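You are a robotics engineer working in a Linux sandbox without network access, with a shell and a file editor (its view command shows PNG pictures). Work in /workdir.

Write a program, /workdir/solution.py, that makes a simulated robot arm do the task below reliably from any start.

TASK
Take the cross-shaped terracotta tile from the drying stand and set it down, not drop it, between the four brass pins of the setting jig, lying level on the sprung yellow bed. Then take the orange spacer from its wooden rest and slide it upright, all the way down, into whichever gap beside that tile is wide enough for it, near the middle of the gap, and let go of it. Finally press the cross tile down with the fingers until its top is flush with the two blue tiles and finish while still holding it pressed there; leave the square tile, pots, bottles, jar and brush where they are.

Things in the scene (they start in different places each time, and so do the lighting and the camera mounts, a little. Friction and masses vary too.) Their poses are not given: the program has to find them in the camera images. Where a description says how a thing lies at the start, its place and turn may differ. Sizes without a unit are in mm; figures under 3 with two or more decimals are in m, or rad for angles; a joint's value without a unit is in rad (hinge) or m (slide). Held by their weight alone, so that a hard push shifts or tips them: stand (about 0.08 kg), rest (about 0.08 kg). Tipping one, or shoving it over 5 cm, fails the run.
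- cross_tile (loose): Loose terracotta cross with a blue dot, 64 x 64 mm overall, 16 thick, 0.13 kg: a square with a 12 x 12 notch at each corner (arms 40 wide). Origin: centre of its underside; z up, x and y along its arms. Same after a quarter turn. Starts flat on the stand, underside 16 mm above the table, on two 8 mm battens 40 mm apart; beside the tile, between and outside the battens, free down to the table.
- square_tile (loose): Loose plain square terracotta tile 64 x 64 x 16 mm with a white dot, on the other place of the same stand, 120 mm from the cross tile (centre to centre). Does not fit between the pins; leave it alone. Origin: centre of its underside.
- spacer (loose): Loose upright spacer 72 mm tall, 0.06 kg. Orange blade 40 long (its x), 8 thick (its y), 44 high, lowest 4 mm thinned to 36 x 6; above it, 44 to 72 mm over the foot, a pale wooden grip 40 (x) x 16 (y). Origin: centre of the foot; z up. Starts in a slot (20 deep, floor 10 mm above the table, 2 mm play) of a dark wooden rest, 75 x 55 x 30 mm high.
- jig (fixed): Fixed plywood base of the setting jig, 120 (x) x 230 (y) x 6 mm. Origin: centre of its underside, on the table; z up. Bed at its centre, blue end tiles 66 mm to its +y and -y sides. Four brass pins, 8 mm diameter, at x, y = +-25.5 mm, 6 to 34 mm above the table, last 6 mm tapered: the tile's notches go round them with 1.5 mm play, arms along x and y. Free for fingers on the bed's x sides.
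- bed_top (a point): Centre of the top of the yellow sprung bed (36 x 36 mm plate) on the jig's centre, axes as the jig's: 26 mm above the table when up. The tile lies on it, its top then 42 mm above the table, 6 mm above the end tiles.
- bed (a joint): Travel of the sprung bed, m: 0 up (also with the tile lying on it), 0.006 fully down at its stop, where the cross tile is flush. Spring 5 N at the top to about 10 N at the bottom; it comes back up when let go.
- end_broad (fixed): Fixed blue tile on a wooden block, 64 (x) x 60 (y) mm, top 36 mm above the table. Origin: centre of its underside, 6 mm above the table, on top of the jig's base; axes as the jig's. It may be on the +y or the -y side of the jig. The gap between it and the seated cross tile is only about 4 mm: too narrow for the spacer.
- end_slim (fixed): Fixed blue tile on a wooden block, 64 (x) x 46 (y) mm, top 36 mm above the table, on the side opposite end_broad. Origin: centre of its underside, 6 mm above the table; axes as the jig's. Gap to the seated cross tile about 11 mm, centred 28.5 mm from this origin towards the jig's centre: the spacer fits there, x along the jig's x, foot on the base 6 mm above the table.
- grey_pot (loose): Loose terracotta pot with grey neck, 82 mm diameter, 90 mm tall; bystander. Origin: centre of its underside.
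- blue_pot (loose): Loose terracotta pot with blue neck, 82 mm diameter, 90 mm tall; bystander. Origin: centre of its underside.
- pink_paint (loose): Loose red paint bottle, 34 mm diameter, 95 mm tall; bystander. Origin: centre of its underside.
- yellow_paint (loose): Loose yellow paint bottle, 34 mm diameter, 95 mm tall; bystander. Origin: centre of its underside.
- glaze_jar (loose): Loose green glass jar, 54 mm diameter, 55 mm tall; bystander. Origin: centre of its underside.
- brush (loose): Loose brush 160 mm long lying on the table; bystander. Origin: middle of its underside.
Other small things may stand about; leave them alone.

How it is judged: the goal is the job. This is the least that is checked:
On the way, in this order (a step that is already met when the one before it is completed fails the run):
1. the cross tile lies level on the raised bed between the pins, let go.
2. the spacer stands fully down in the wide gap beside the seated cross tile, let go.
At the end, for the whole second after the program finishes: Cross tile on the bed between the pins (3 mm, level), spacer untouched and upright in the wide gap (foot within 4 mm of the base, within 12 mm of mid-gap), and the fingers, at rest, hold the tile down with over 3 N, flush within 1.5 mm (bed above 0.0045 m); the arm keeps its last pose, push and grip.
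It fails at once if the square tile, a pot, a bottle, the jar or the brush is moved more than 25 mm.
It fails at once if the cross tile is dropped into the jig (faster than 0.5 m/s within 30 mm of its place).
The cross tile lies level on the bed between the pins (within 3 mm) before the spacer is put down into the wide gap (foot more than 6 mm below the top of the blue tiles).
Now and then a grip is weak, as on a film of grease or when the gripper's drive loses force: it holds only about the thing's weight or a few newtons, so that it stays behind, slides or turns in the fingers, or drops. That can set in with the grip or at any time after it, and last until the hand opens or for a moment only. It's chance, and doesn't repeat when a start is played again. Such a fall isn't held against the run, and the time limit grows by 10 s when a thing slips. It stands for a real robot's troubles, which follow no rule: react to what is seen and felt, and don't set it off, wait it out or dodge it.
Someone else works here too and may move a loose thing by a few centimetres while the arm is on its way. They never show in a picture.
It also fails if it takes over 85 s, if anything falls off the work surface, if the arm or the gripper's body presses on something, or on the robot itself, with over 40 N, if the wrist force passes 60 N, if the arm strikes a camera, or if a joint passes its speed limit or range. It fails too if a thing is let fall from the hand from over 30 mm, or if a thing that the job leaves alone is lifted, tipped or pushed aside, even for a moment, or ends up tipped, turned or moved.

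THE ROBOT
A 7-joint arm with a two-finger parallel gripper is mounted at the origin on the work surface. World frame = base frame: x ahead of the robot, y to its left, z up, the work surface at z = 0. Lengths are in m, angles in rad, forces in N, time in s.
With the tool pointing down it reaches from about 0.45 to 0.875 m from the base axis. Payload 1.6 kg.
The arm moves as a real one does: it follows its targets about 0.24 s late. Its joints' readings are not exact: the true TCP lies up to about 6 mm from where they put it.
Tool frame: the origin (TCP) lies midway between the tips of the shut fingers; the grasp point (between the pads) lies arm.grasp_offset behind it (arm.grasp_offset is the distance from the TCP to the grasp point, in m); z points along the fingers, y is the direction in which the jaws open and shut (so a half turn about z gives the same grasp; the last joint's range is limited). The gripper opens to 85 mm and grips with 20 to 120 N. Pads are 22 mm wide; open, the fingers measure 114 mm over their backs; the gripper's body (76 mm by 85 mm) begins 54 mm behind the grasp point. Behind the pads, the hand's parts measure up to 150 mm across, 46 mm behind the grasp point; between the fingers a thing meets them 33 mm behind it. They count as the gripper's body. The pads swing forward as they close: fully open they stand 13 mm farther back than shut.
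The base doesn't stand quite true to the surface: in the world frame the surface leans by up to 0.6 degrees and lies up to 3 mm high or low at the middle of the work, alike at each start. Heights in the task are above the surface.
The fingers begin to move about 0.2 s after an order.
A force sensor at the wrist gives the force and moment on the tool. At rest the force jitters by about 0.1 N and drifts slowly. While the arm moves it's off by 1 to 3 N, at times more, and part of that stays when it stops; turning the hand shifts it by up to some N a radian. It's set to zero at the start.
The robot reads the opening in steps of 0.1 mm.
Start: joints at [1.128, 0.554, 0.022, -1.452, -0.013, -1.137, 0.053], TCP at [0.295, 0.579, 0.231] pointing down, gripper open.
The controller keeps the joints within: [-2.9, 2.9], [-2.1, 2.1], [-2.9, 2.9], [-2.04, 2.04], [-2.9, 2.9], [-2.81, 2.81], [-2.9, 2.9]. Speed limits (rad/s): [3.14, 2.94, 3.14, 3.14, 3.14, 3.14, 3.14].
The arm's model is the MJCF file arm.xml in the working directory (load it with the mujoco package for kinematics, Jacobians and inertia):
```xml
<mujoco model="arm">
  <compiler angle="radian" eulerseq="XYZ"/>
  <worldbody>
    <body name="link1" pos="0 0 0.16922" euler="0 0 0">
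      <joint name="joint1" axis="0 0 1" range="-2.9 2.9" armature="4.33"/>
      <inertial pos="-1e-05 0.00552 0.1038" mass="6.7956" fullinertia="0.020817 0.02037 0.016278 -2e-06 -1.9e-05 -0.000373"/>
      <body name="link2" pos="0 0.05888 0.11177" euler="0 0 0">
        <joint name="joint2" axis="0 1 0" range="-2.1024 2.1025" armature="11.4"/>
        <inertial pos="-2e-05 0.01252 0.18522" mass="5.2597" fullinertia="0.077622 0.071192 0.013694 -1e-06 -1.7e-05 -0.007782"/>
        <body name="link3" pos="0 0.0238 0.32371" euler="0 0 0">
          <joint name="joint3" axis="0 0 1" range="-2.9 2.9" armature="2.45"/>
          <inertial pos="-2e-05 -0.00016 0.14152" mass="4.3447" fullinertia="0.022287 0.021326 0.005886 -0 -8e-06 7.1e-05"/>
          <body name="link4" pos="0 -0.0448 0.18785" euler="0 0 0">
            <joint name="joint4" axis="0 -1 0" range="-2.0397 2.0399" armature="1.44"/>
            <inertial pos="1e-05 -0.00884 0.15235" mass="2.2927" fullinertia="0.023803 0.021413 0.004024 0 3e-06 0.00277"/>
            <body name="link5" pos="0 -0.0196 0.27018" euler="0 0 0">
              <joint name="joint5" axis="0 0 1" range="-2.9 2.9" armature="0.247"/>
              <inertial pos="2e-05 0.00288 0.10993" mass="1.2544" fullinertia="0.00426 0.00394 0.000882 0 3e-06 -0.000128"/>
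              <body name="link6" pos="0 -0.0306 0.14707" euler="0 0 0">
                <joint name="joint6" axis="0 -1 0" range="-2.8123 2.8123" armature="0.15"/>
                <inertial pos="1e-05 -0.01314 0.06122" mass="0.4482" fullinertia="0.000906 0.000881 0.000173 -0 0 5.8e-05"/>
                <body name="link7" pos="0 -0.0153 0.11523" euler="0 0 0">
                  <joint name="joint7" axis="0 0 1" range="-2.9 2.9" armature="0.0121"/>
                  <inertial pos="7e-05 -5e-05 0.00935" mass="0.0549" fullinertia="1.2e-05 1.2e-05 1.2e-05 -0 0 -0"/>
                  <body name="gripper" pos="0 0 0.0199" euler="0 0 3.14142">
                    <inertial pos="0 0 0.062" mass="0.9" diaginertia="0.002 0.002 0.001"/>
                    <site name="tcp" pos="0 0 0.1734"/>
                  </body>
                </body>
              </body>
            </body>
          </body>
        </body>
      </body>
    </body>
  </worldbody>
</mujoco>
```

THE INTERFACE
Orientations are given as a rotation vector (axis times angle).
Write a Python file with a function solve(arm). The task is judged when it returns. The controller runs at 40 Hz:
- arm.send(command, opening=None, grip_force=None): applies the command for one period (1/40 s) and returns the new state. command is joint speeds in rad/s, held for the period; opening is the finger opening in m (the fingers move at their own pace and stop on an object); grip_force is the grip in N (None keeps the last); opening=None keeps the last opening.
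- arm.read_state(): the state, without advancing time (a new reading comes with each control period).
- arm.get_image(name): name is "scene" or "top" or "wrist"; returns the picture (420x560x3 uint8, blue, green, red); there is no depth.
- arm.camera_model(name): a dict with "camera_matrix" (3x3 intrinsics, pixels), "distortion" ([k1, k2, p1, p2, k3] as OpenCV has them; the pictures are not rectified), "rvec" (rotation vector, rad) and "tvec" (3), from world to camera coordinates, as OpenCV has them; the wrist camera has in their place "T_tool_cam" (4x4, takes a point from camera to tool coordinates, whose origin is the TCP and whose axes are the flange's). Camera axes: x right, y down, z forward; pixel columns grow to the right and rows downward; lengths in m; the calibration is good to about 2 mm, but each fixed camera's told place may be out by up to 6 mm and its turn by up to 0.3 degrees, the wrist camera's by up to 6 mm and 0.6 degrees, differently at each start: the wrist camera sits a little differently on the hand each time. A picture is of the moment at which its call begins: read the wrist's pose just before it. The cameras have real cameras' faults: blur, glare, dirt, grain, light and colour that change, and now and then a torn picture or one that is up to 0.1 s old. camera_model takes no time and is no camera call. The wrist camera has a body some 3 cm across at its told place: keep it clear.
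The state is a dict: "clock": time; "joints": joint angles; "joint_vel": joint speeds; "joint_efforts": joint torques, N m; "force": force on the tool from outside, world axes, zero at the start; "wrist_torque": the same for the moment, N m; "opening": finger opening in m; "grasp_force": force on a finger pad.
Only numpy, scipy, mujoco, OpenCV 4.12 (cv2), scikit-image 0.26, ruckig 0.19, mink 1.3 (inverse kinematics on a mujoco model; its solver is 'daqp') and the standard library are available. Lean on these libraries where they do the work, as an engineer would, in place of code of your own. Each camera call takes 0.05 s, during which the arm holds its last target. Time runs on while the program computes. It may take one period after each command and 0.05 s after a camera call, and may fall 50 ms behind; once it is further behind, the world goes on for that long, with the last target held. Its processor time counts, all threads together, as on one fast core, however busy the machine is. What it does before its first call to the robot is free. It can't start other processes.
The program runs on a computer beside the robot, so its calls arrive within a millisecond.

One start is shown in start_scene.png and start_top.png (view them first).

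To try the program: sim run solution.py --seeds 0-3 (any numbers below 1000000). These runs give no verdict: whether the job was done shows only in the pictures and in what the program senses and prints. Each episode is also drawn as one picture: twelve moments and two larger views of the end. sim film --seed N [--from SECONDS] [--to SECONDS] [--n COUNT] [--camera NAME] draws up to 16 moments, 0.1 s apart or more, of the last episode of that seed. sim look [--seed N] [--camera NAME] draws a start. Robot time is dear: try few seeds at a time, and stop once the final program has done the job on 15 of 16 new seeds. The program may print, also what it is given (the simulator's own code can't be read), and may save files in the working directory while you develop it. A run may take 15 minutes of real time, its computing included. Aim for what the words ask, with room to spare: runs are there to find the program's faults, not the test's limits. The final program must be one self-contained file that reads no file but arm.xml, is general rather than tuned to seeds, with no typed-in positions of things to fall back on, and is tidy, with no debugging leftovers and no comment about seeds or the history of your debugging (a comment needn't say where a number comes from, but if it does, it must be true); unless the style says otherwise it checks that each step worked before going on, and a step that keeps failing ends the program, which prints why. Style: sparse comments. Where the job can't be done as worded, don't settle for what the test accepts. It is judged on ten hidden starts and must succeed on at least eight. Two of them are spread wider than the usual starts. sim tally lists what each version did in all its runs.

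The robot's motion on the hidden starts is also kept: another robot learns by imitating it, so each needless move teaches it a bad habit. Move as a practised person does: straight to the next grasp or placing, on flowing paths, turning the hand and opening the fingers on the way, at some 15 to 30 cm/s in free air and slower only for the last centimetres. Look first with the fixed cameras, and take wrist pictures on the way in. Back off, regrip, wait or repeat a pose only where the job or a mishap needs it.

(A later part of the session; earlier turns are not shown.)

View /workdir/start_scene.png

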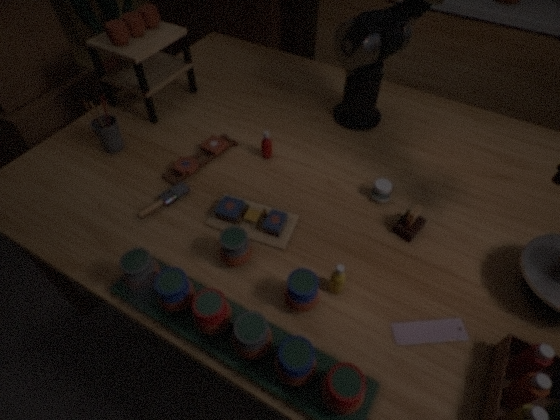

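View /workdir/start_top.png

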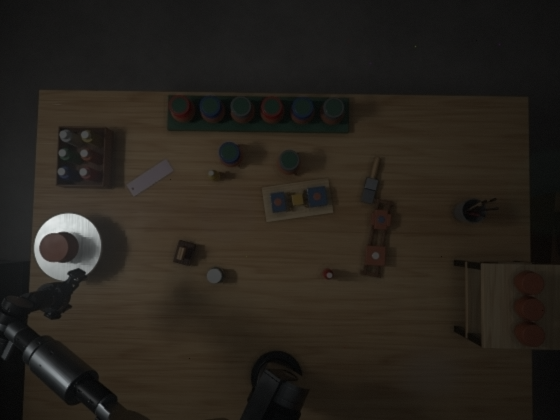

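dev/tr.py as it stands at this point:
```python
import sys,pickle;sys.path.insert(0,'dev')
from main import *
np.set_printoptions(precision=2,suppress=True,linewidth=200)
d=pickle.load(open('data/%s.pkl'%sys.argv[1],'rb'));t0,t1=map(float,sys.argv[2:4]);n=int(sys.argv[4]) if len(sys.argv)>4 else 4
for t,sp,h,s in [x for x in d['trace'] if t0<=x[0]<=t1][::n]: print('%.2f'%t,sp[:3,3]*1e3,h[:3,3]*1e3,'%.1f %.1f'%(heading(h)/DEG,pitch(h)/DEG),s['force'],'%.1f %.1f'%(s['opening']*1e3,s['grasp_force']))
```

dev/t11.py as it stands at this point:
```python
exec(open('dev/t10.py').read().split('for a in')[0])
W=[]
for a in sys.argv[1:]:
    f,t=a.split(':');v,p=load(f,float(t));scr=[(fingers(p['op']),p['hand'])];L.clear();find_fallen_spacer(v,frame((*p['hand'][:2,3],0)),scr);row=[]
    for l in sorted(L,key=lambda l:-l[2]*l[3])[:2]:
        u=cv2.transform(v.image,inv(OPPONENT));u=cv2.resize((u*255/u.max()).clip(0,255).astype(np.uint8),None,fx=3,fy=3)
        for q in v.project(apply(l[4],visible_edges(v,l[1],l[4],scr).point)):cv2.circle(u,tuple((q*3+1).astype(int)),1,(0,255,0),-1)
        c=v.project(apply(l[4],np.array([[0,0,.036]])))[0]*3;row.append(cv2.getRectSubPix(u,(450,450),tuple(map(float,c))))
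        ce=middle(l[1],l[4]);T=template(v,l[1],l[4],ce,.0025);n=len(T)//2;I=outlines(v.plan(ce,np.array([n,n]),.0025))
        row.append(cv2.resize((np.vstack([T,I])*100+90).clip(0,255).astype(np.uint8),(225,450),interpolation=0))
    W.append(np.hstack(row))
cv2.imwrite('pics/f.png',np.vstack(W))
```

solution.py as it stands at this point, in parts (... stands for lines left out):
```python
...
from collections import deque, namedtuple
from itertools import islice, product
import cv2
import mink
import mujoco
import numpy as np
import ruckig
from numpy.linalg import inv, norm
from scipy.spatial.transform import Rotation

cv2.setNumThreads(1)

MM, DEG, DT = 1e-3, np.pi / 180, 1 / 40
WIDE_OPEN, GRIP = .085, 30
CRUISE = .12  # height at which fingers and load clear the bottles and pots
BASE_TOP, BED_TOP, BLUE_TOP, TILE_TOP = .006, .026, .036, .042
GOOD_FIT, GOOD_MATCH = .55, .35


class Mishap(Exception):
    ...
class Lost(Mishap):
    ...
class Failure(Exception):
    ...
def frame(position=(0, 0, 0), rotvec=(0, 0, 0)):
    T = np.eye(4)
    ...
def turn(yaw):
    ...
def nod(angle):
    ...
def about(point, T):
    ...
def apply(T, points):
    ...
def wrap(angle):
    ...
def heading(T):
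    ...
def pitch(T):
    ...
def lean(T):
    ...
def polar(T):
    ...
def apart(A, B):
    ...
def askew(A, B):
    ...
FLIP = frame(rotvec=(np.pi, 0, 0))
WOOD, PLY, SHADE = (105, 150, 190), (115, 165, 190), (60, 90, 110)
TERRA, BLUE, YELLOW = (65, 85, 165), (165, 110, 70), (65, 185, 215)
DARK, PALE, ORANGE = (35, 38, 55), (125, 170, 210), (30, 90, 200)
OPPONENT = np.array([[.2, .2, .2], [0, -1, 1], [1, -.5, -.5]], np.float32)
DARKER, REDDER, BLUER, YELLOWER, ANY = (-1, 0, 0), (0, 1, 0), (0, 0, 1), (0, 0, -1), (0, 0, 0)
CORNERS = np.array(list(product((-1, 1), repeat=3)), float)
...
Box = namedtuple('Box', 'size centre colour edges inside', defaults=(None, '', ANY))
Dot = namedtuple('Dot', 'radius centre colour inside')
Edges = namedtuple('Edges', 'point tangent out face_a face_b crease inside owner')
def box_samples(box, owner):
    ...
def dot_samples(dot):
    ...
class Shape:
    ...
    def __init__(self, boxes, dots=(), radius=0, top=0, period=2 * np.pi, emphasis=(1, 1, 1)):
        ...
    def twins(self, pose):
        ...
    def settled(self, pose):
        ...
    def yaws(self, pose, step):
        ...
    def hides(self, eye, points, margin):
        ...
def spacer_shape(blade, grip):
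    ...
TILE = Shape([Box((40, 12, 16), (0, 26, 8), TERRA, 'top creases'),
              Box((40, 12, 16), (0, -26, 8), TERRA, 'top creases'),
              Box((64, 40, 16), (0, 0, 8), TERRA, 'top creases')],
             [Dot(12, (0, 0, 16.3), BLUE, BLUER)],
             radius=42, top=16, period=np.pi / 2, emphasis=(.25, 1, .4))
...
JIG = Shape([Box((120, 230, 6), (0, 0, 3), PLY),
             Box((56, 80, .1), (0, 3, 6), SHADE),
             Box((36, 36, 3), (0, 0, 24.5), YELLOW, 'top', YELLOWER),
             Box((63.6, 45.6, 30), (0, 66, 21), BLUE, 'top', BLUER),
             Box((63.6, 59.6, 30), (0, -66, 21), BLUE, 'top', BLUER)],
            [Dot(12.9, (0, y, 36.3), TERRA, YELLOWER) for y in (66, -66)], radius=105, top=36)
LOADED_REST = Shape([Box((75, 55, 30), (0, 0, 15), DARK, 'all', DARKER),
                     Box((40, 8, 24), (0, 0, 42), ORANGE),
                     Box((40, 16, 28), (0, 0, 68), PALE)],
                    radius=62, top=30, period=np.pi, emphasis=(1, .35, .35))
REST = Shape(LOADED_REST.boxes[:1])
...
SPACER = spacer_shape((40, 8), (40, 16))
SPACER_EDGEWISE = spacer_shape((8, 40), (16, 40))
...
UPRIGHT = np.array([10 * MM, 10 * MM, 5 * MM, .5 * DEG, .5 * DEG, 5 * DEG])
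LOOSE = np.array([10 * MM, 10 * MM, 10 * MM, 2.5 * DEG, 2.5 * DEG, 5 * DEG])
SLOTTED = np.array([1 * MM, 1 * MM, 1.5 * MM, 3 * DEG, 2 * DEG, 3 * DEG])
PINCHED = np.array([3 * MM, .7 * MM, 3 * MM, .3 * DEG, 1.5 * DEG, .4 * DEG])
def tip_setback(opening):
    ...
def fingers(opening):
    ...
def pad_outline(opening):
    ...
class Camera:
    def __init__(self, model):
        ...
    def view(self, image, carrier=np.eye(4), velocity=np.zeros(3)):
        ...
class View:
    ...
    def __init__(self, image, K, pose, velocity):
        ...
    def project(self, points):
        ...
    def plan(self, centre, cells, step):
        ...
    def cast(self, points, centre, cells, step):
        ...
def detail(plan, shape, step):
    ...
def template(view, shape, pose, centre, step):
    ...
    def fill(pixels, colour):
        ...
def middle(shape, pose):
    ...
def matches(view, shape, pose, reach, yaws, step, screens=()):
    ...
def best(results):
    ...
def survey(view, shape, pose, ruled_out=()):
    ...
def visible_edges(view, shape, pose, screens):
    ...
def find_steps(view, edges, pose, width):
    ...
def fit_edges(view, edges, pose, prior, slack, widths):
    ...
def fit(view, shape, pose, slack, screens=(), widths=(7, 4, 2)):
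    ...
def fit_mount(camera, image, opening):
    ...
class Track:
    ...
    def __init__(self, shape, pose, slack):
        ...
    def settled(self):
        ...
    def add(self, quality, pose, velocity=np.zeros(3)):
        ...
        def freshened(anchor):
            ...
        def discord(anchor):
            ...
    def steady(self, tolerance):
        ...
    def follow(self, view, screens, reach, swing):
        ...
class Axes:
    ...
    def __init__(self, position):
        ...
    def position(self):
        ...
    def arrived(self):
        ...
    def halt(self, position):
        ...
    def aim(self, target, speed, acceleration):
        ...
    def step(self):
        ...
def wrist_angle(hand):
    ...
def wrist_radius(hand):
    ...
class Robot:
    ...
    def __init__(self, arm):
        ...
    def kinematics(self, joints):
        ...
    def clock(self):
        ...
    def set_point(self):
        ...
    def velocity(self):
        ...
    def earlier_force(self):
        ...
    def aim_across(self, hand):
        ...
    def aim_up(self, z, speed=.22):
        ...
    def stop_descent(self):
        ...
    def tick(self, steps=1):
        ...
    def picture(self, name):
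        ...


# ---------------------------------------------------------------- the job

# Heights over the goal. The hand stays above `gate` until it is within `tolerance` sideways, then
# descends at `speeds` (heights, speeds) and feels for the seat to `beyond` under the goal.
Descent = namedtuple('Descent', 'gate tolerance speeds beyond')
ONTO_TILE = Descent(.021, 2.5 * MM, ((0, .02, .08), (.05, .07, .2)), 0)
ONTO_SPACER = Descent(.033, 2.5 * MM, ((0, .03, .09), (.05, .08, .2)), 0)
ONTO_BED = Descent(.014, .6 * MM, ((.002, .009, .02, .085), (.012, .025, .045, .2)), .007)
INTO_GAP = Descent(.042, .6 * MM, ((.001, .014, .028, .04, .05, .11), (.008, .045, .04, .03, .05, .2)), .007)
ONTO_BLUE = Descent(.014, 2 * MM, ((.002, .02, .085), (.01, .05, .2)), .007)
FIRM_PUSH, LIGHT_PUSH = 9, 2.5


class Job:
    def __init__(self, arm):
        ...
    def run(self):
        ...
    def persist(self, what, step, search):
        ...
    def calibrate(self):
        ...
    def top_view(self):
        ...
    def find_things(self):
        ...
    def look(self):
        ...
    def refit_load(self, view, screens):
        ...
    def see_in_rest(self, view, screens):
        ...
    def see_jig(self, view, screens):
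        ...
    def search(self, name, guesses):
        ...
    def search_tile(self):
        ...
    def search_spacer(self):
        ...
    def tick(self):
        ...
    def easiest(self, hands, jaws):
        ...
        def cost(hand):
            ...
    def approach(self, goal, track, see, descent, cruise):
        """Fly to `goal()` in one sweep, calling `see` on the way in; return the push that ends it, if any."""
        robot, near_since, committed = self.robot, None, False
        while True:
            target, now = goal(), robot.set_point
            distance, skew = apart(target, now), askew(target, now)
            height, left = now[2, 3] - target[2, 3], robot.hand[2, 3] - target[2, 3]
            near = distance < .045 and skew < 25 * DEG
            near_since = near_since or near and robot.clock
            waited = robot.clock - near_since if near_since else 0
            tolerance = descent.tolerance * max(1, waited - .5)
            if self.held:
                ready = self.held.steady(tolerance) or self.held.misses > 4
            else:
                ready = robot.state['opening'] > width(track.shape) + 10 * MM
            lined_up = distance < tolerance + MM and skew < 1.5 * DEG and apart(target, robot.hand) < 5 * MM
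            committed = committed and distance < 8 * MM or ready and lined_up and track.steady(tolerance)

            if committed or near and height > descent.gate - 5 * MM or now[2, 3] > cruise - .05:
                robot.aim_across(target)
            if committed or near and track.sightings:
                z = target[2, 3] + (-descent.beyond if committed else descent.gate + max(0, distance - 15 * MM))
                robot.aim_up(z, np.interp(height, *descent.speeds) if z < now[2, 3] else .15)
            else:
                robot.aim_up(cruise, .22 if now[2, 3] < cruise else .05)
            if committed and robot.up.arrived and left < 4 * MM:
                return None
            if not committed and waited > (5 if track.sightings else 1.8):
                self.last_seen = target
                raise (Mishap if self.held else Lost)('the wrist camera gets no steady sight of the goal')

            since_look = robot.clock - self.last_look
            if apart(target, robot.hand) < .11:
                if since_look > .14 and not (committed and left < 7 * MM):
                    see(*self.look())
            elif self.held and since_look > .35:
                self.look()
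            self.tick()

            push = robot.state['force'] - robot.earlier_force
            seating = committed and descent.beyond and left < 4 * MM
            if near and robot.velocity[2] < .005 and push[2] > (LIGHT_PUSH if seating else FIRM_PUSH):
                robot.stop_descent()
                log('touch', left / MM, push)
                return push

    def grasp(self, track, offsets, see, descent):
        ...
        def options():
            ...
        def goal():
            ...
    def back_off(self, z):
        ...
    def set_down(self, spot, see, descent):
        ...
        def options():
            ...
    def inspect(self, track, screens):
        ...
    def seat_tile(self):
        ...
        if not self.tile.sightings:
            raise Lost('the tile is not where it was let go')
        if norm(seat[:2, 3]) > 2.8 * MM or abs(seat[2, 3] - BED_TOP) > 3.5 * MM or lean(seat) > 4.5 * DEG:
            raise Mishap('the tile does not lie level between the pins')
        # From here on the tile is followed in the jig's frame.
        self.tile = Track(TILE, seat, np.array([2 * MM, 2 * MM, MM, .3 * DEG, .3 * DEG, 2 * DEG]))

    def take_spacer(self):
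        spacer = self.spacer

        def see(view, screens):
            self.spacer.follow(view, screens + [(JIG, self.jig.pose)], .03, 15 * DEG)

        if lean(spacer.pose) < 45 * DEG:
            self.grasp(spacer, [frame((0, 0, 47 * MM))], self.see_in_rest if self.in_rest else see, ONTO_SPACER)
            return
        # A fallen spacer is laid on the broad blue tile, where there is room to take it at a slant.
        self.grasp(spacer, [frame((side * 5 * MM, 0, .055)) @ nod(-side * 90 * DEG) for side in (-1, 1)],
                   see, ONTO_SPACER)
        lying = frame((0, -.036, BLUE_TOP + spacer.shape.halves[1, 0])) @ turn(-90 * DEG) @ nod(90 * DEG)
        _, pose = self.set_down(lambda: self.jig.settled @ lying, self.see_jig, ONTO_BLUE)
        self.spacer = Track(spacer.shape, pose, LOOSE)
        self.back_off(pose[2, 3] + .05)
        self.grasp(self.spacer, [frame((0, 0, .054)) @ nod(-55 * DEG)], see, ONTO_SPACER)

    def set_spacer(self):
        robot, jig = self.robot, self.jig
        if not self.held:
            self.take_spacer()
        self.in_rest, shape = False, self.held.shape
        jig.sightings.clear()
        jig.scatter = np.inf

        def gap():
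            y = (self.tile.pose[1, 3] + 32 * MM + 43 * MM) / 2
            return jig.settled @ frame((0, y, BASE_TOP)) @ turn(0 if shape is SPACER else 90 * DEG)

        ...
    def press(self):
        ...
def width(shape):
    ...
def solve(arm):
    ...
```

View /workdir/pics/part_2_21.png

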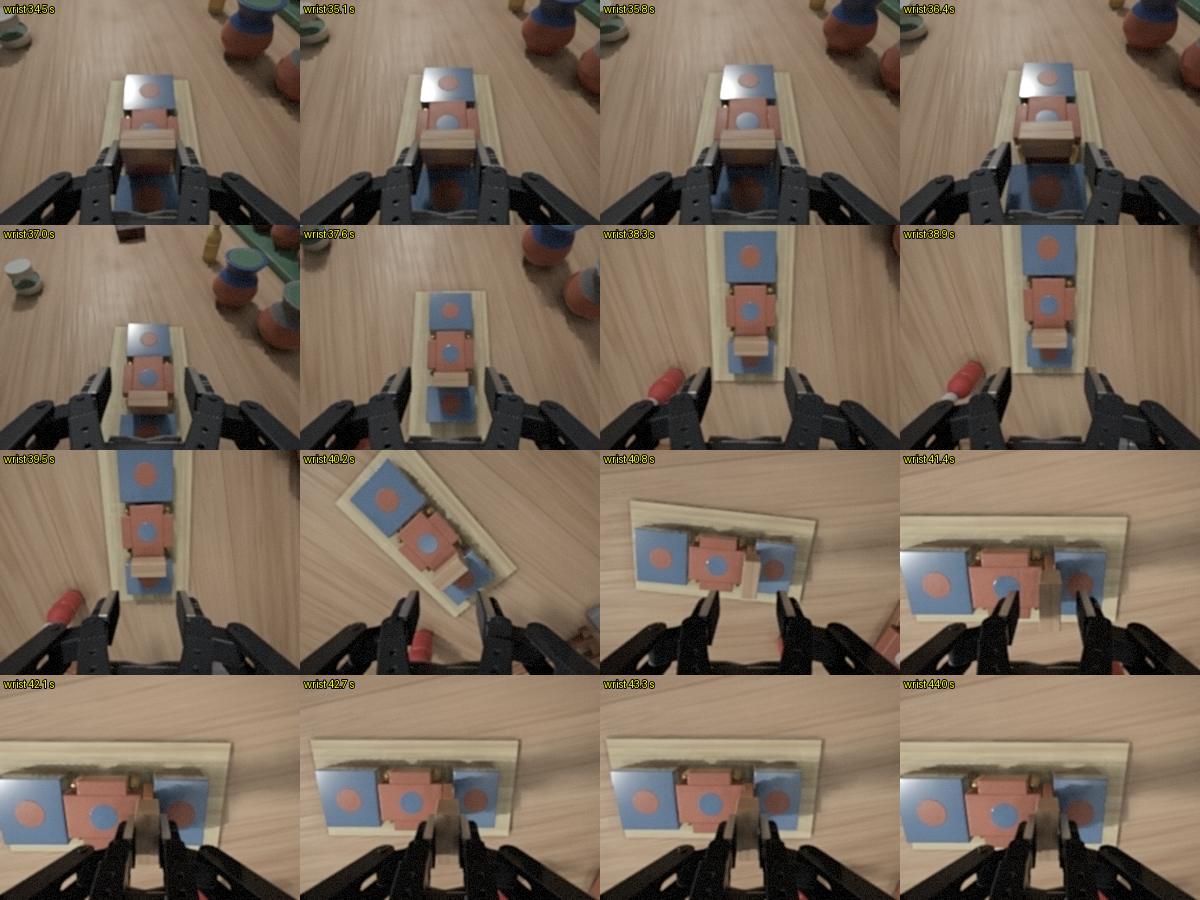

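```bash
cd /workdir && cat > dev/tf.py <<'E'
import sys,pickle,glob,numpy as np
from scipy.optimize import least_squares
from scipy import signal
d=pickle.load(open('data/r23551131665.pkl','rb'));T=d['trace']
t=np.array([x[0] for x in T]);sp=np.array([x[1][2,3] for x in T]);h=np.array([x[2][2,3] for x in T])
tt=np.arange(t[0],t[-1],.005);u=np.interp(tt,t,sp)
def sim(p):
    ud=np.interp(tt-p[0],tt,u)-u[0]
    y=signal.lsim(([1],[p[1]**2,2*p[2]*p[1],1]),ud,tt-tt[0])[1]+u[0]+p[3]
    return np.interp(t,tt,y)
r=least_squares(lambda p:sim(p)-h,[.1,.07,1,0]);print(r.x,np.std(r.fun))
E
python dev/tf.py; grep -H "touch" data/r*.txt | awk '{print}' | sort -k4 -n -r | head -20
```

```text
[1.12224953e-01 4.73806314e-02 1.28406449e+00 6.41776058e-04] 0.0006512282663236208
data/r22227598692.txt: 19.89 touch 27.328 [-0.33 -2.01  3.06]
data/r23554262160.txt: 43.90 touch 26.116 [-8.34  6.76 71.93]
data/r22015335063.txt: 14.58 touch 8.157 [-0.38  0.71  5.95]
data/r22001079996.txt: 10.38 touch 6.827 [-1.26  1.11 12.  ]
data/r22967603971.txt: 18.85 touch 4.084 [-1.67 -0.28 12.67]
data/r22640487624.txt: 19.25 touch 3.885 [-0.03  0.66  7.71]
data/r22922949997.txt: 18.56 touch 2.747 [-1.99 -0.43 17.48]
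data/r22015335063.txt: 27.76 touch 2.272 [-0.61  1.01  3.21]
data/r22169119508.txt: 24.36 touch 2.192 [-0.41 -0.02  3.27]
data/r22161586151.txt: 21.88 touch 1.854 [0.06 0.25 3.43]
data/r22220056188.txt: 23.99 touch 1.837 [-0.54  0.4   3.25]
data/r22169119508.txt: 11.18 touch 1.639 [-0.68  0.74  3.96]
data/r22223178523.txt: 23.88 touch 1.622 [0.17 0.41 2.91]
data/r22223178523.txt: 11.88 touch 1.575 [-1.09 -0.81  4.49]
data/r22220056188.txt: 11.22 touch 1.531 [-0.8  -0.56  4.67]
data/r22166912421.txt: 23.17 touch 1.458 [-0.05 -0.23  3.02]
data/r22001079996.txt: 22.27 touch 1.444 [0.38 0.08 3.22]
data/r22161586151.txt: 19.35 touch 1.436 [-1.58 -0.06  9.61]
data/r22169036746.txt: 24.30 touch 1.356 [-0.13  0.44  3.09]
data/r22228274210.txt: 24.75 touch 1.340 [-0.47  0.3   3.18]
```

```bash
cd /workdir && ls -la data/r23554262160*; awk '$1>35' data/r23554262160.txt | grep -v "see JIG\|see TILE" | tail -90; python dev/tr.py r23554262160 41.5 44 2; python dev/tr.py r22922949997 18.3 19.1 1
```

```text
-rw-r--r-- 1 agent agent 25614 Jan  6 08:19 data/r23554262160.txt
 35.95 touch -4.665 [-0.74 -0.61  5.  ]
 35.95 held [-46.56   0.09 -34.06  -0.05  55.75  -0.02] jig [494.97 -53.86  -0.12  -0.26   0.25 168.75]
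 36.25 rise 0.719 18.500
 36.33 rise 0.161 16.500
 36.33 inspect [ -0.07  37.31   1.25  -0.07  -0.04 -89.96] [np.float64(0.0185), np.float64(0.0165)]
 36.33 MISHAP the spacer does not stand on the base in the middle of the gap
 38.55 search LOADED_REST 0.124 [ 477.57 -140.6    -0.12    0.      0.    170.  ]
 38.55 search SPACER 0.236 0.384 [ 339.27 -130.42   19.94 -155.38   89.2  -139.02]
 38.55 search SPACER 0.066 0.270 [ 372.9  -153.08   20.11    6.42   88.53  109.12]
 38.55 search SPACER 0.150 0.649 [ 386.21 -108.23   19.65  153.51   88.55    4.61]
 38.55 search SPACER 0.051 0.610 [ 354.97 -112.77   19.87 -178.62   89.62  116.01]
 38.55 search SPACER 0.120 0.382 [ 401.81 -100.26   61.99   -0.76   89.6  -151.92]
 38.55 search SPACER 0.155 0.774 [ 372.88 -100.27   61.93    0.81   89.33  -56.08]
 38.55 search SPACER 0.242 0.321 [ 363.4  -115.23   62.9    -8.63   88.56   17.33]
 38.55 search SPACER 0.129 0.209 [ 399.38 -139.37   61.79  -17.52   89.91  107.91]
 38.55 search SPACER_EDGEWISE 0.270 0.446 [542.99  -3.34   9.08   6.76  89.79 176.21]
 38.55 search SPACER_EDGEWISE 0.186 0.296 [ 525.12   24.38    9.18   -0.28   89.77 -101.4 ]
 38.55 search SPACER_EDGEWISE 0.204 0.369 [493.11  10.3    7.02 179.66  89.78 169.02]
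 38.55 search SPACER_EDGEWISE 0.273 0.194 [513.19 -18.23   8.17   8.91  89.91  83.89]
 38.55 search SPACER_EDGEWISE 0.308 0.274 [ 514.33  -22.02   50.01 -168.48   89.9   -85.2 ]
 38.55 search SPACER_EDGEWISE 0.256 0.325 [537.9   -3.52  49.84 116.84  89.94 -74.75]
 38.55 search SPACER_EDGEWISE 0.189 0.314 [517.54  21.97  48.42 178.31  89.87  79.89]
 38.55 search SPACER_EDGEWISE 0.206 0.253 [492.49   1.53  50.2   -0.39  89.89  -6.98]
 38.55 search LOADED_GAP 0.587 [489.97 -85.77  -0.12   0.     0.   168.75]
 39.23 match LOADED_GAP 0.578 [489.97 -88.27  -0.12   0.     0.   168.75]
 39.23 see LOADED_GAP 0.846 [488.74 -88.27   0.58  -0.02   0.07 169.26]
 39.23 see SPACER 0.808 [489.1  -88.35   5.31   0.18   0.1  169.5 ]
 39.40 see LOADED_GAP 0.844 [488.98 -88.01   0.58  -0.03   0.06 169.15]
 39.40 see SPACER 0.930 [489.36 -87.84   4.94  -2.78   0.11 169.25]
 39.58 see LOADED_GAP 0.844 [488.69 -88.4    0.27  -0.06   0.07 169.26]
 39.58 see SPACER 0.811 [489.19 -88.42   5.18   0.05   0.21 169.4 ]
 39.75 see LOADED_GAP 0.779 [488.72 -88.37   0.36  -0.05   0.07 169.31]
 39.75 see SPACER 0.971 [488.87 -90.12   5.2   -0.75   0.2  169.19]
 39.92 see LOADED_GAP 0.756 [488.75 -88.38   0.58  -0.05   0.07 169.34]
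 39.92 see SPACER 0.735 [488.43 -87.97   6.48   0.06   0.68 169.19]
 40.10 see LOADED_GAP 0.776 [487.87 -89.56  -1.83  -0.05   0.06 169.3 ]
 40.10 see SPACER 0.836 [488.15 -90.5    4.09  -0.71   0.23 169.24]
 40.27 see LOADED_GAP 0.844 [487.49 -89.74  -2.36  -0.04   0.02 169.45]
 40.27 see SPACER 0.647 [487.66 -88.97   3.16   0.28  -0.13 169.03]
 40.45 see LOADED_GAP 0.833 [487.22 -89.75  -1.98  -0.02  -0.   169.82]
 40.45 see SPACER 0.780 [487.36 -89.2    3.23  -2.25  -0.19 169.06]
 40.62 see LOADED_GAP 0.969 [486.61 -89.73  -2.84  -0.02  -0.05 167.84]
 40.62 see SPACER 0.777 [487.07 -89.28   2.61   1.4   -0.4  167.14]
 40.80 see LOADED_GAP 0.984 [486.85 -89.6   -2.06  -0.02  -0.06 170.05]
 40.80 see SPACER 0.804 [486.12 -89.85   6.73   0.04  -1.47 170.03]
 40.98 see LOADED_GAP 1.000 [487.18 -89.36  -1.93   0.    -0.04 169.25]
 40.98 see SPACER 0.726 [487.43 -89.47   3.3    0.56   0.1  169.62]
 41.15 see LOADED_GAP 0.980 [487.47 -89.24  -1.83  -0.04  -0.04 168.74]
 41.15 see SPACER 0.662 [487.91 -89.52   4.     0.37   0.54 169.51]
 41.33 see LOADED_GAP 1.000 [487.33 -89.16  -1.59   0.06   0.05 169.18]
 41.33 see SPACER 0.638 [487.31 -89.22   4.07  -0.75  -0.18 169.36]
 42.05 gripped 0.015 33.390
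 42.08 rise 0.289 -1.000
 42.08 see SPACER 0.508 [  0.25   0.08 -47.09  -0.02   0.62   0.03]
 42.08 match JIG 0.431 [497.28 -51.49  -0.12   0.     0.   168.75]
 42.25 rise 0.265 -1.000
 42.25 see SPACER 0.616 [  0.22  -0.36 -47.11  -0.23   0.51  -0.02]
 42.42 rise 0.305 -0.500
 42.42 see SPACER 0.553 [  0.27   0.08 -47.11  -0.     0.62   0.05]
 42.60 rise 0.264 -1.000
 42.60 see SPACER 0.539 [  0.24   0.05 -47.11  -0.05   0.7    0.03]
 42.77 rise 0.300 -0.500
 42.77 see SPACER 0.625 [ -0.07  -0.37 -47.1   -0.18   0.29  -0.02]
 42.95 rise 0.310 -0.500
 42.95 see SPACER 0.531 [  0.24  -0.62 -47.09  -0.06   0.53  -0.06]
 43.12 rise 0.263 -1.000
 43.12 see SPACER 0.449 [  0.18  -0.1  -47.11  -0.08   0.52  -0.03]
 43.30 rise 0.246 18.500
 43.30 see SPACER 0.324 [  0.12   0.06 -47.08  -0.     0.39   0.01]
 43.48 rise 0.233 18.500
 43.48 see SPACER 0.380 [ -0.39   0.23 -28.53  -0.04  -0.22   0.03]
 43.65 rise 0.266 1.500
 43.65 see SPACER 0.408 [ -0.43   0.31 -28.54  -0.03  -0.12   0.04]
 43.83 rise 0.214 1.500
 43.83 see SPACER 0.397 [ -0.37   0.08 -28.52   0.    -0.14   0.01]
 43.90 touch 26.116 [-8.34  6.76 71.93]
18.31 [451.8  197.61  56.54] [452.23 198.05  60.33] -8.4 -0.0 [ 0.18  1.52 -0.87] 15.2 36.4
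18.33 [451.81 197.61  56.25] [452.24 198.04  59.86] -8.4 -0.0 [ 0.39  1.09 -0.55] 15.2 36.4
18.36 [451.82 197.61  55.98] [452.26 198.05  59.43] -8.4 -0.0 [ 0.11  1.21 -0.61] 15.2 36.4
18.38 [451.82 197.6   55.74] [452.28 198.06  59.04] -8.4 -0.0 [ 0.1   1.06 -0.51] 15.2 36.4
18.41 [451.83 197.6   55.5 ] [452.3  198.07  58.66] -8.4 -0.0 [ 0.46  1.01 -0.16] 15.2 36.4
18.43 [451.83 197.6   55.3 ] [452.32 198.08  58.32] -8.4 -0.0 [ 0.02  1.02 -0.28] 15.2 36.4
18.46 [451.83 197.59  55.11] [452.35 198.09  57.99] -8.4 -0.0 [-0.03  0.98 -0.67] 15.2 36.4
18.48 [451.83 197.59  54.91] [452.37 198.09  57.67] -8.4 -0.0 [-0.08  1.19 -0.58] 15.2 36.4
18.51 [451.82 197.58  54.71] [452.38 198.09  57.36] -8.4 -0.0 [ 0.19  1.1  -1.1 ] 15.2 36.4
18.53 [451.82 197.57  54.51] [452.38 198.09  57.06] -8.4 -0.0 [-0.16  1.07 -0.45] 15.2 36.4
18.56 [451.81 197.56  54.31] [452.47 198.09  56.95] -8.4 -0.0 [-1.76  0.72 16.9 ] 15.2 38.8
18.58 [451.81 197.55  56.95] [452.49 198.09  56.9 ] -8.4 -0.0 [-2.58  0.9  25.57] 15.2 40.0
18.61 [451.81 197.55  56.95] [452.5  198.09  56.9 ] -8.4 -0.0 [-2.73  0.22 24.56] 15.2 39.9
18.63 [451.81 197.55  56.95] [452.51 198.09  56.9 ] -8.4 -0.0 [-2.84  0.41 23.78] 15.2 39.9
18.66 [451.81 197.55  56.95] [452.51 198.07  56.91] -8.4 -0.0 [-2.74  0.63 23.05] 15.2 39.8
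18.68 [451.81 197.55  56.95] [452.51 198.08  56.91] -8.4 -0.0 [-2.76  0.6  22.94] 15.2 39.8
18.71 [451.81 197.55  56.95] [452.51 198.07  56.91] -8.4 -0.0 [-2.8   0.73 22.78] 15.2 39.8
18.73 [451.81 197.55  56.95] [452.51 198.07  56.91] -8.4 -0.0 [-2.88  0.7  22.82] 15.2 39.8
18.76 [451.81 197.55  56.95] [452.5  198.08  56.92] -8.4 -0.0 [-2.6   0.76 21.68] 15.2 39.7
18.78 [451.81 197.55  56.95] [452.35 198.03  56.72] -8.4 -0.0 [-0.94  1.27 -0.61] 17.7 0.0
18.81 [451.81 197.55  56.95] [452.44 198.01  56.77] -8.4 -0.1 [0.32 0.78 0.93] 21.2 0.0
18.83 [451.81 197.55  57.06] [452.43 198.    56.71] -8.4 -0.1 [0.09 1.14 0.05] 24.9 0.0
18.91 [451.81 197.55  58.77] [452.47 198.01  56.74] -8.4 -0.1 [0.29 0.97 0.35] 31.9 0.0
18.98 [451.81 197.55  61.92] [452.45 198.01  56.73] -8.5 -0.1 [0.01 1.03 0.16] 32.0 0.0
19.01 [451.81 197.55  64.24] [452.47 197.94  56.77] -8.5 -0.1 [0.4  1.16 0.23] 32.0 0.0
19.03 [451.81 197.55  67.06] [452.5  197.8   56.86] -8.5 -0.1 [0.06 0.74 0.1 ] 32.0 0.0
19.06 [451.81 197.55  70.38] [452.44 197.64  57.08] -8.5 -0.1 [0.17 1.25 0.12] 32.0 0.0
19.08 [451.81 197.55  74.2 ] [452.26 197.44  57.51] -8.5 -0.0 [-0.27  1.1  -0.25] 32.0 0.0
Traceback (most recent call last):
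  File "/workdir/dev/tr.py", line 4, in <module>
    d=pickle.load(open('data/%s.pkl'%sys.argv[1],'rb'));t0,t1=map(float,sys.argv[2:4]);n=int(sys.argv[4]) if len(sys.argv)>4 else 4
                  ~~~~^^^^^^^^^^^^^^^^^^^^^^^^^^^^^^^^
FileNotFoundError: [Errno 2] No such file or directory: 'data/r23554262160.pkl'
```

```bash
cd /workdir && sim film --seed 21 --from 42.9 --to 43.95 --n 4 --camera wrist; awk '$1>41.9' data/r23554262160.txt | grep "see JIG\|see TILE"; python -c "
import cv2;i=cv2.imread('pics/part_3_21.png');print(i.shape)
cv2.imwrite('pics/f.png',cv2.resize(i,None,fx=1600/i.shape[1],fy=1600/i.shape[1],interpolation=cv2.INTER_CUBIC))"
```

View /workdir/pics/f.png

```text
picture: /workdir/pics/part_3_21.png
 42.08 see JIG 1.000 [494.69 -51.94   0.01   0.03   0.03 169.42]
 42.08 see TILE 0.969 [  0.07   0.3   25.98  -0.01  -0.06 -89.38]
 42.25 see JIG 1.000 [494.65 -51.95  -0.06  -0.01   0.02 169.38]
 42.25 see TILE 0.953 [  0.16   0.16  25.88  -0.02  -0.05 -89.57]
 42.42 see JIG 0.988 [494.71 -51.96  -0.06   0.09   0.04 169.4 ]
 42.42 see TILE 0.957 [  0.18   0.23  25.82  -0.02  -0.05 -89.35]
 42.60 see JIG 0.990 [495.12 -52.22   3.88   0.31  -0.03 169.51]
 42.60 see TILE 0.939 [  0.21   0.2   25.57  -0.04  -0.06 -89.34]
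 42.77 see JIG 0.982 [494.8  -52.33   0.02   0.25   0.   169.48]
 42.77 see TILE 0.989 [  0.15   0.05  25.64  -0.04  -0.05 -89.57]
 42.95 see JIG 0.991 [494.77 -52.34   0.     0.24  -0.01 169.48]
 42.95 see TILE 0.989 [  0.16   0.04  25.62  -0.04  -0.06 -89.57]
 43.12 see JIG 0.981 [494.73 -52.26  -0.01   0.34  -0.07 169.52]
 43.12 see TILE 1.000 [  0.26   0.1   25.42  -0.05  -0.07 -89.52]
 43.30 see JIG 0.991 [494.69 -52.2   -0.02   0.34  -0.06 169.52]
 43.30 see TILE 0.988 [  0.2    0.07  25.49  -0.06  -0.08 -89.74]
 43.48 see JIG 1.000 [494.78 -52.07  -1.65   0.32   0.08 169.54]
 43.48 see TILE 0.987 [  0.18   0.2   25.47  -0.04  -0.08 -89.47]
 43.65 see JIG 1.000 [494.78 -52.05   0.04   0.16   0.03 169.43]
 43.65 see TILE 0.971 [  0.26   0.11  25.46  -0.05  -0.09 -89.55]
 43.83 see JIG 0.987 [494.83 -52.19  -1.65   0.04   0.03 169.37]
 43.83 see TILE 0.968 [  0.18   0.15  25.58  -0.03  -0.07 -89.33]
(900, 1200, 3)
```

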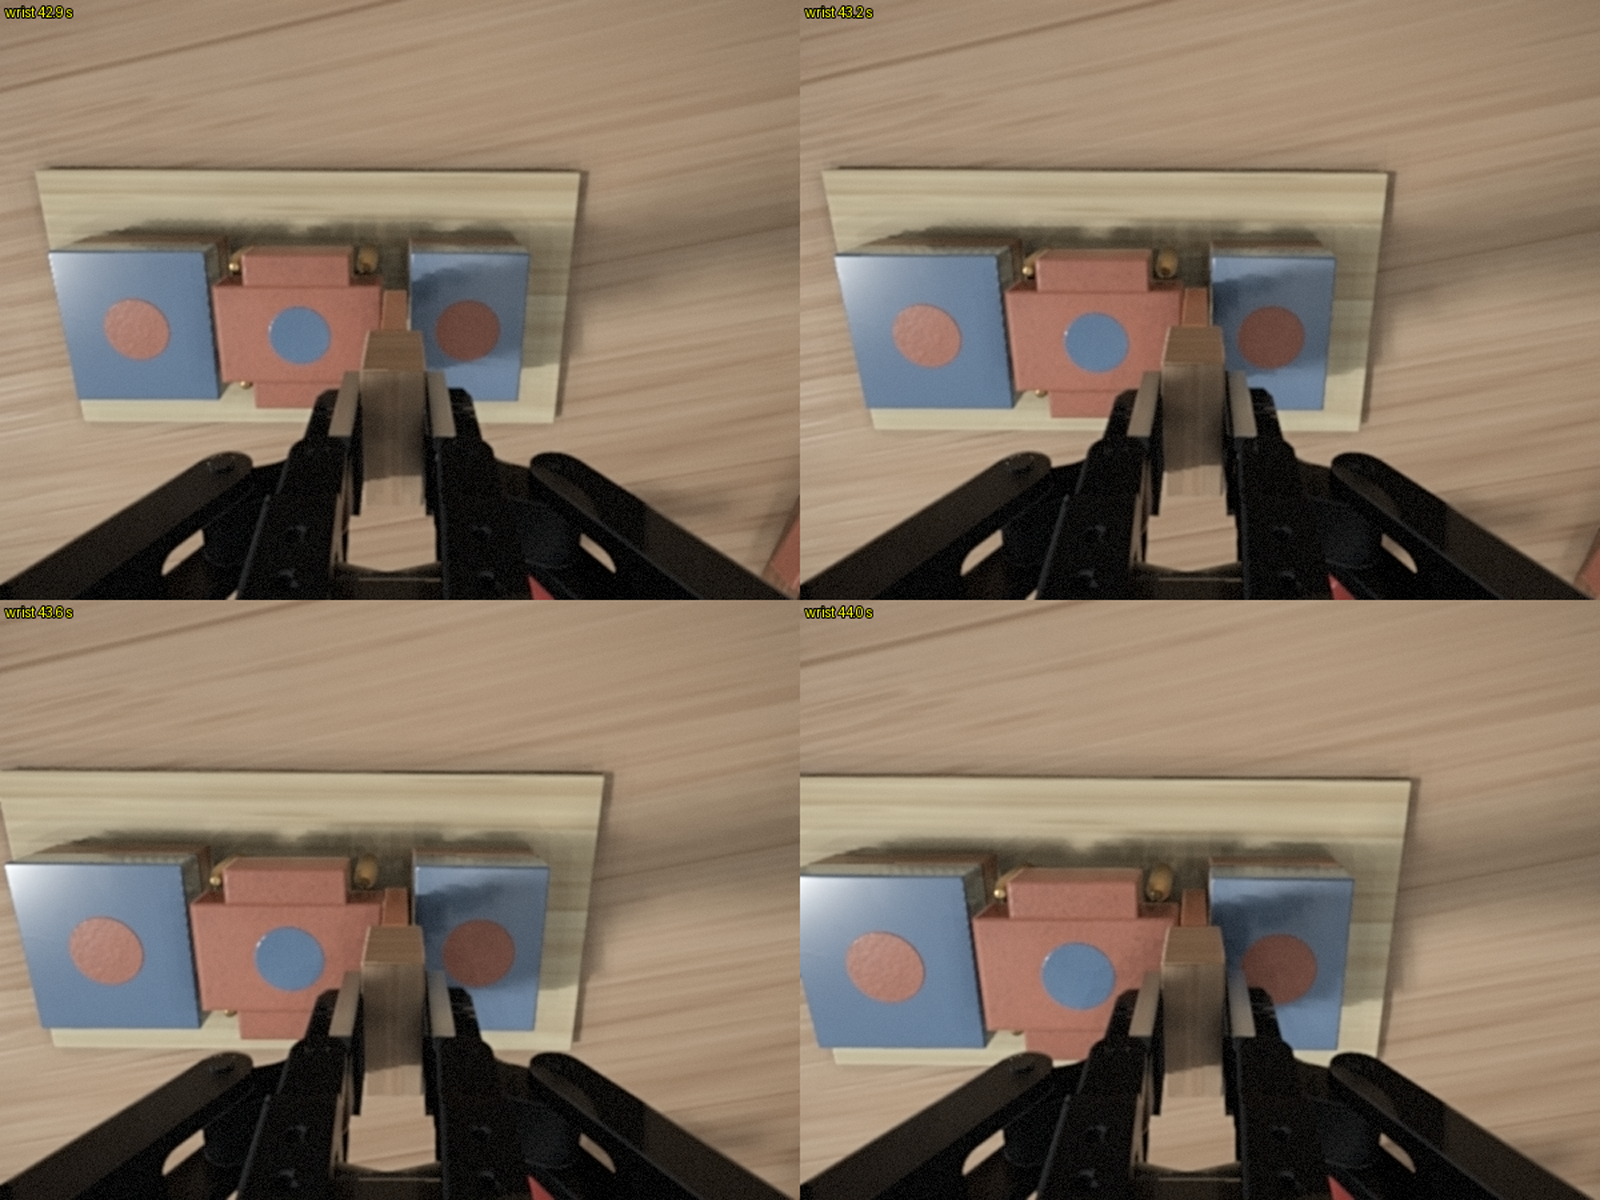

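```bash
cd /workdir && cp dev/main.py dev/main_old.py && python - <<'E'
s=open('dev/main.py').read()
def rep(a,b):
    global s
    assert s.count(a)==1,(s.count(a),a)
    s=s.replace(a,b)
a=s.index('def spacer_rise'); b=s.index('def find_fallen_spacer')
s=s[:a]+'''def spacer_rise(view, shape, pose):
    """How far the line between a spacer's blade and grip lies above where `pose` has it, if it is seen."""
    eye, half = apply(inv(pose), view.eye), shape.halves[-1, 0]
    if abs(eye[0]) - half < .15 * eye[2]:
        return None
    rises = np.arange(-29, 53, .5) * MM
    points = np.array([(np.copysign(half, eye[0]), y * MM, 44 * MM + rise) for y in (-1.5, 0, 1.5) for rise in rises])
    pixels = view.project(apply(pose, points)).reshape(3, -1, 2).astype(np.float32)
    colour = cv2.remap(view.image, pixels, None, cv2.INTER_LINEAR).mean(0)
    redness = colour[:, 1] / (colour[:, 0] + 6)
    drop = np.convolve(redness, np.repeat([-1, 0, 1], [12, 1, 12]) / 12, 'valid')
    # Redness drops at the grip's top edge too, 28 mm higher; that counts towards the line below it.
    line, top = drop[:-56], drop[56:]
    k = np.argmax(line + np.clip(top, 0, np.maximum(line, 0)))
    log('rise', line[k], top[k], rises[12 + k] / MM)
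    return rises[12 + k] if line[k] > .12 else None


'''+s[b:]
rep("WIDE_OPEN, GRIP = .085, 30","WIDE_OPEN, GRIP = .085, 22")
rep("((.001, .014, .028, .04, .05, .11), (.008, .045, .04, .03, .05, .2))","((.001, .012, .025, .04, .05, .11), (.008, .023, .03, .025, .05, .2))")
rep("""            committed = committed and distance < 8 * MM or ready and lined_up and track.steady(tolerance)
""","""            sighted = descent.blind or track.steady(tolerance)
            committed = committed and distance < 8 * MM or ready and lined_up and sighted
""")
rep("""Descent = namedtuple('Descent', 'gate tolerance speeds seat')""","""# Where the load hides the goal, the descent is `blind` and goes by the last sighting.
Descent = namedtuple('Descent', 'gate tolerance speeds seat blind', defaults=(0, False))""")
rep("(.05, .07, .2)), 0)","(.05, .07, .2)))")
rep("(.05, .08, .2)), 0)","(.05, .08, .2)))")
rep("((.002, .02, .085), (.01, .05, .2)), .008)","((.002, .009, .02, .085), (.01, .02, .045, .2)), .008, True)")
a=s.index('    def take_spacer'); b=s.index("        shape = self.held.shape\n        self.jig = jig")
s=s[:a]+'''    def take_spacer(self):
        pose = self.spacer.pose
        if lean(pose) < 45 * DEG:
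            offsets = [frame((0, 0, 47 * MM))]
        else:
            grip_away = abs(wrap(polar(pose)[1] - np.arctan2(pose[1, 2], pose[0, 2]))) < 2.2
            sides = (1,) if grip_away else (1, -1)
            offsets = [frame((side * 5 * MM, 0, .055)) @ nod(-side * 90 * DEG) for side in sides]
        self.grasp(self.spacer, offsets, self.see_spacer, ONTO_SPACER)

    def regrip_spacer(self):
        """Lay a spacer that had fallen on the broad blue tile, where there is room to take it at a slant."""
        shape = self.held.shape
        lying = frame((0, -.036, BLUE_TOP + shape.halves[-1, 0])) @ turn(-90 * DEG) @ nod(90 * DEG)
        _, pose = self.set_down(lambda: self.jig.settled @ lying, self.see_jig, ONTO_BLUE)
        self.spacer = Track(shape, pose, LYING)
        self.back_off(pose[2, 3] + .03)
        self.grasp(self.spacer, [frame((0, 0, .054)) @ nod(-55 * DEG)], self.see_spacer, ONTO_SPACER)

    def set_spacer(self):
        if not self.held:
            self.take_spacer()
        if lean(self.held.pose) > 75 * DEG:
            self.regrip_spacer()
'''+s[b:]
open('dev/main.py','w').write(s)
E
cat > dev/t11.py <<'E'
import sys,pickle,glob;sys.path.insert(0,'dev')
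import main as M, main_old as O
from main import *
last=[0]
def lg(*a): last[0]=a
M.log=lg;O.log=lambda*a:0
for f in sorted(glob.glob('data/r*.pkl')):
    try: d=pickle.load(open(f,'rb'))
    except Exception: continue
    if 'm' not in d: continue
    c=Camera(d['m']);out=[];first=None;ratio=[]
    for p in d['pics']:
        if p.get('held') is None or p.get('hs')!='SPACER' or lean(p['held'])>.3: continue
        if first is None:first=p['held']
        im=p['im'] if p['im'].ndim==3 else cv2.imdecode(p['im'],1)
        c.mount=p['mount'];v=c.view(im,p['hand']);pose=p['hand']@first
        n=M.spacer_rise(v,SPACER,pose);eye=apply(inv(pose),v.eye)
        out.append('%s'%('-' if n is None else '%.0f'%(n*1e3)));ratio.append(last[0][1:3])
    if out:print(f[5:-4],'%.2f'%((abs(eye[0])-.02)/eye[2]),np.round(np.median(ratio,0),2),np.round(np.min(ratio,0)[0],2),' '.join(out))
E
python dev/t11.py
```

```text
r22640487624 0.29 [0.47 0.14] 0.27 1 0 1 2 2 2 2 2 2 2 2 2 2 2 2 2 2 2 2 2 2
r22642571562 0.31 [0.51 0.11] 0.44 0 0 1 0 0 0 1 1 1 2 2 2 2 2 2 2 2 2 2
r22647109761 0.31 [0.39 0.2 ] 0.32 0 0 0 0 0 0 0 0 0 0 0 0 0 0 0 0 0
r22655279046 0.32 [0.42 0.22] 0.38 0 0 0 0 0 0 0 -0 0 0 0 0 0 0 0 0 0 0 0 0 0
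r22892046495 0.31 [0.48 0.13] 0.46 0 -0 0 0 0 0 0 0 0 0 0 0 0 0 0 0 0
r22898545640 0.33 [0.46 0.3 ] 0.41 0 0 0 0 0 1 1 1 1 1 1 1 1 1 1 1 1 1 1
r22899705209 0.32 [0.55 0.17] 0.32 0 0 0 0 0 0 0 0 0 0 0 0 0 -0 0 -0 0 0 0 -0 -0 0 0
r22922949997 0.30 [0.53 0.03] 0.45 1 0 1 -3 -3 -3 -2 -3 -3 -3 -3 -2 -3 -3 -3 -3 -2 -3
r22960351264 0.32 [0.61 0.03] 0.56 2 2 2 2 2 2 2 2 2 2 2 2 2 2 2 2 2 2 2 2
r22967603971 0.33 [0.59 0.01] 0.39 1 0 0 -4 -5 -5 -4 -4 -5 -5 -5 -4 -4 -4 -4 -4 -4 -4 -4 -4 -4 -4
r22979742882 0.31 [0.56 0.09] 0.52 -2 -2 -2 -2 -2 -1 -1 -2 -1 -1 -1 -1 -1 -1 -1 -1 -1 -1 -1
r22991019772 0.29 [0.58 0.12] 0.46 -1 -1 -1 -0 -0 1 1 1 0 1 0 0 1 1 1 1 1 1
r23143118869 0.30 [0.6  0.64] 0.42 -1 -2 -2 2 -10
r23392286913 0.31 [0.49 0.3 ] 0.35 -2 -2 2 2 2 15 7
r23417873837 0.30 [0.46 0.51] 0.01 -0 -1 1 1 2 -
r23551131665 0.31 [0.43 0.29] 0.13 -2 -2 2 2 2 -5 8
```

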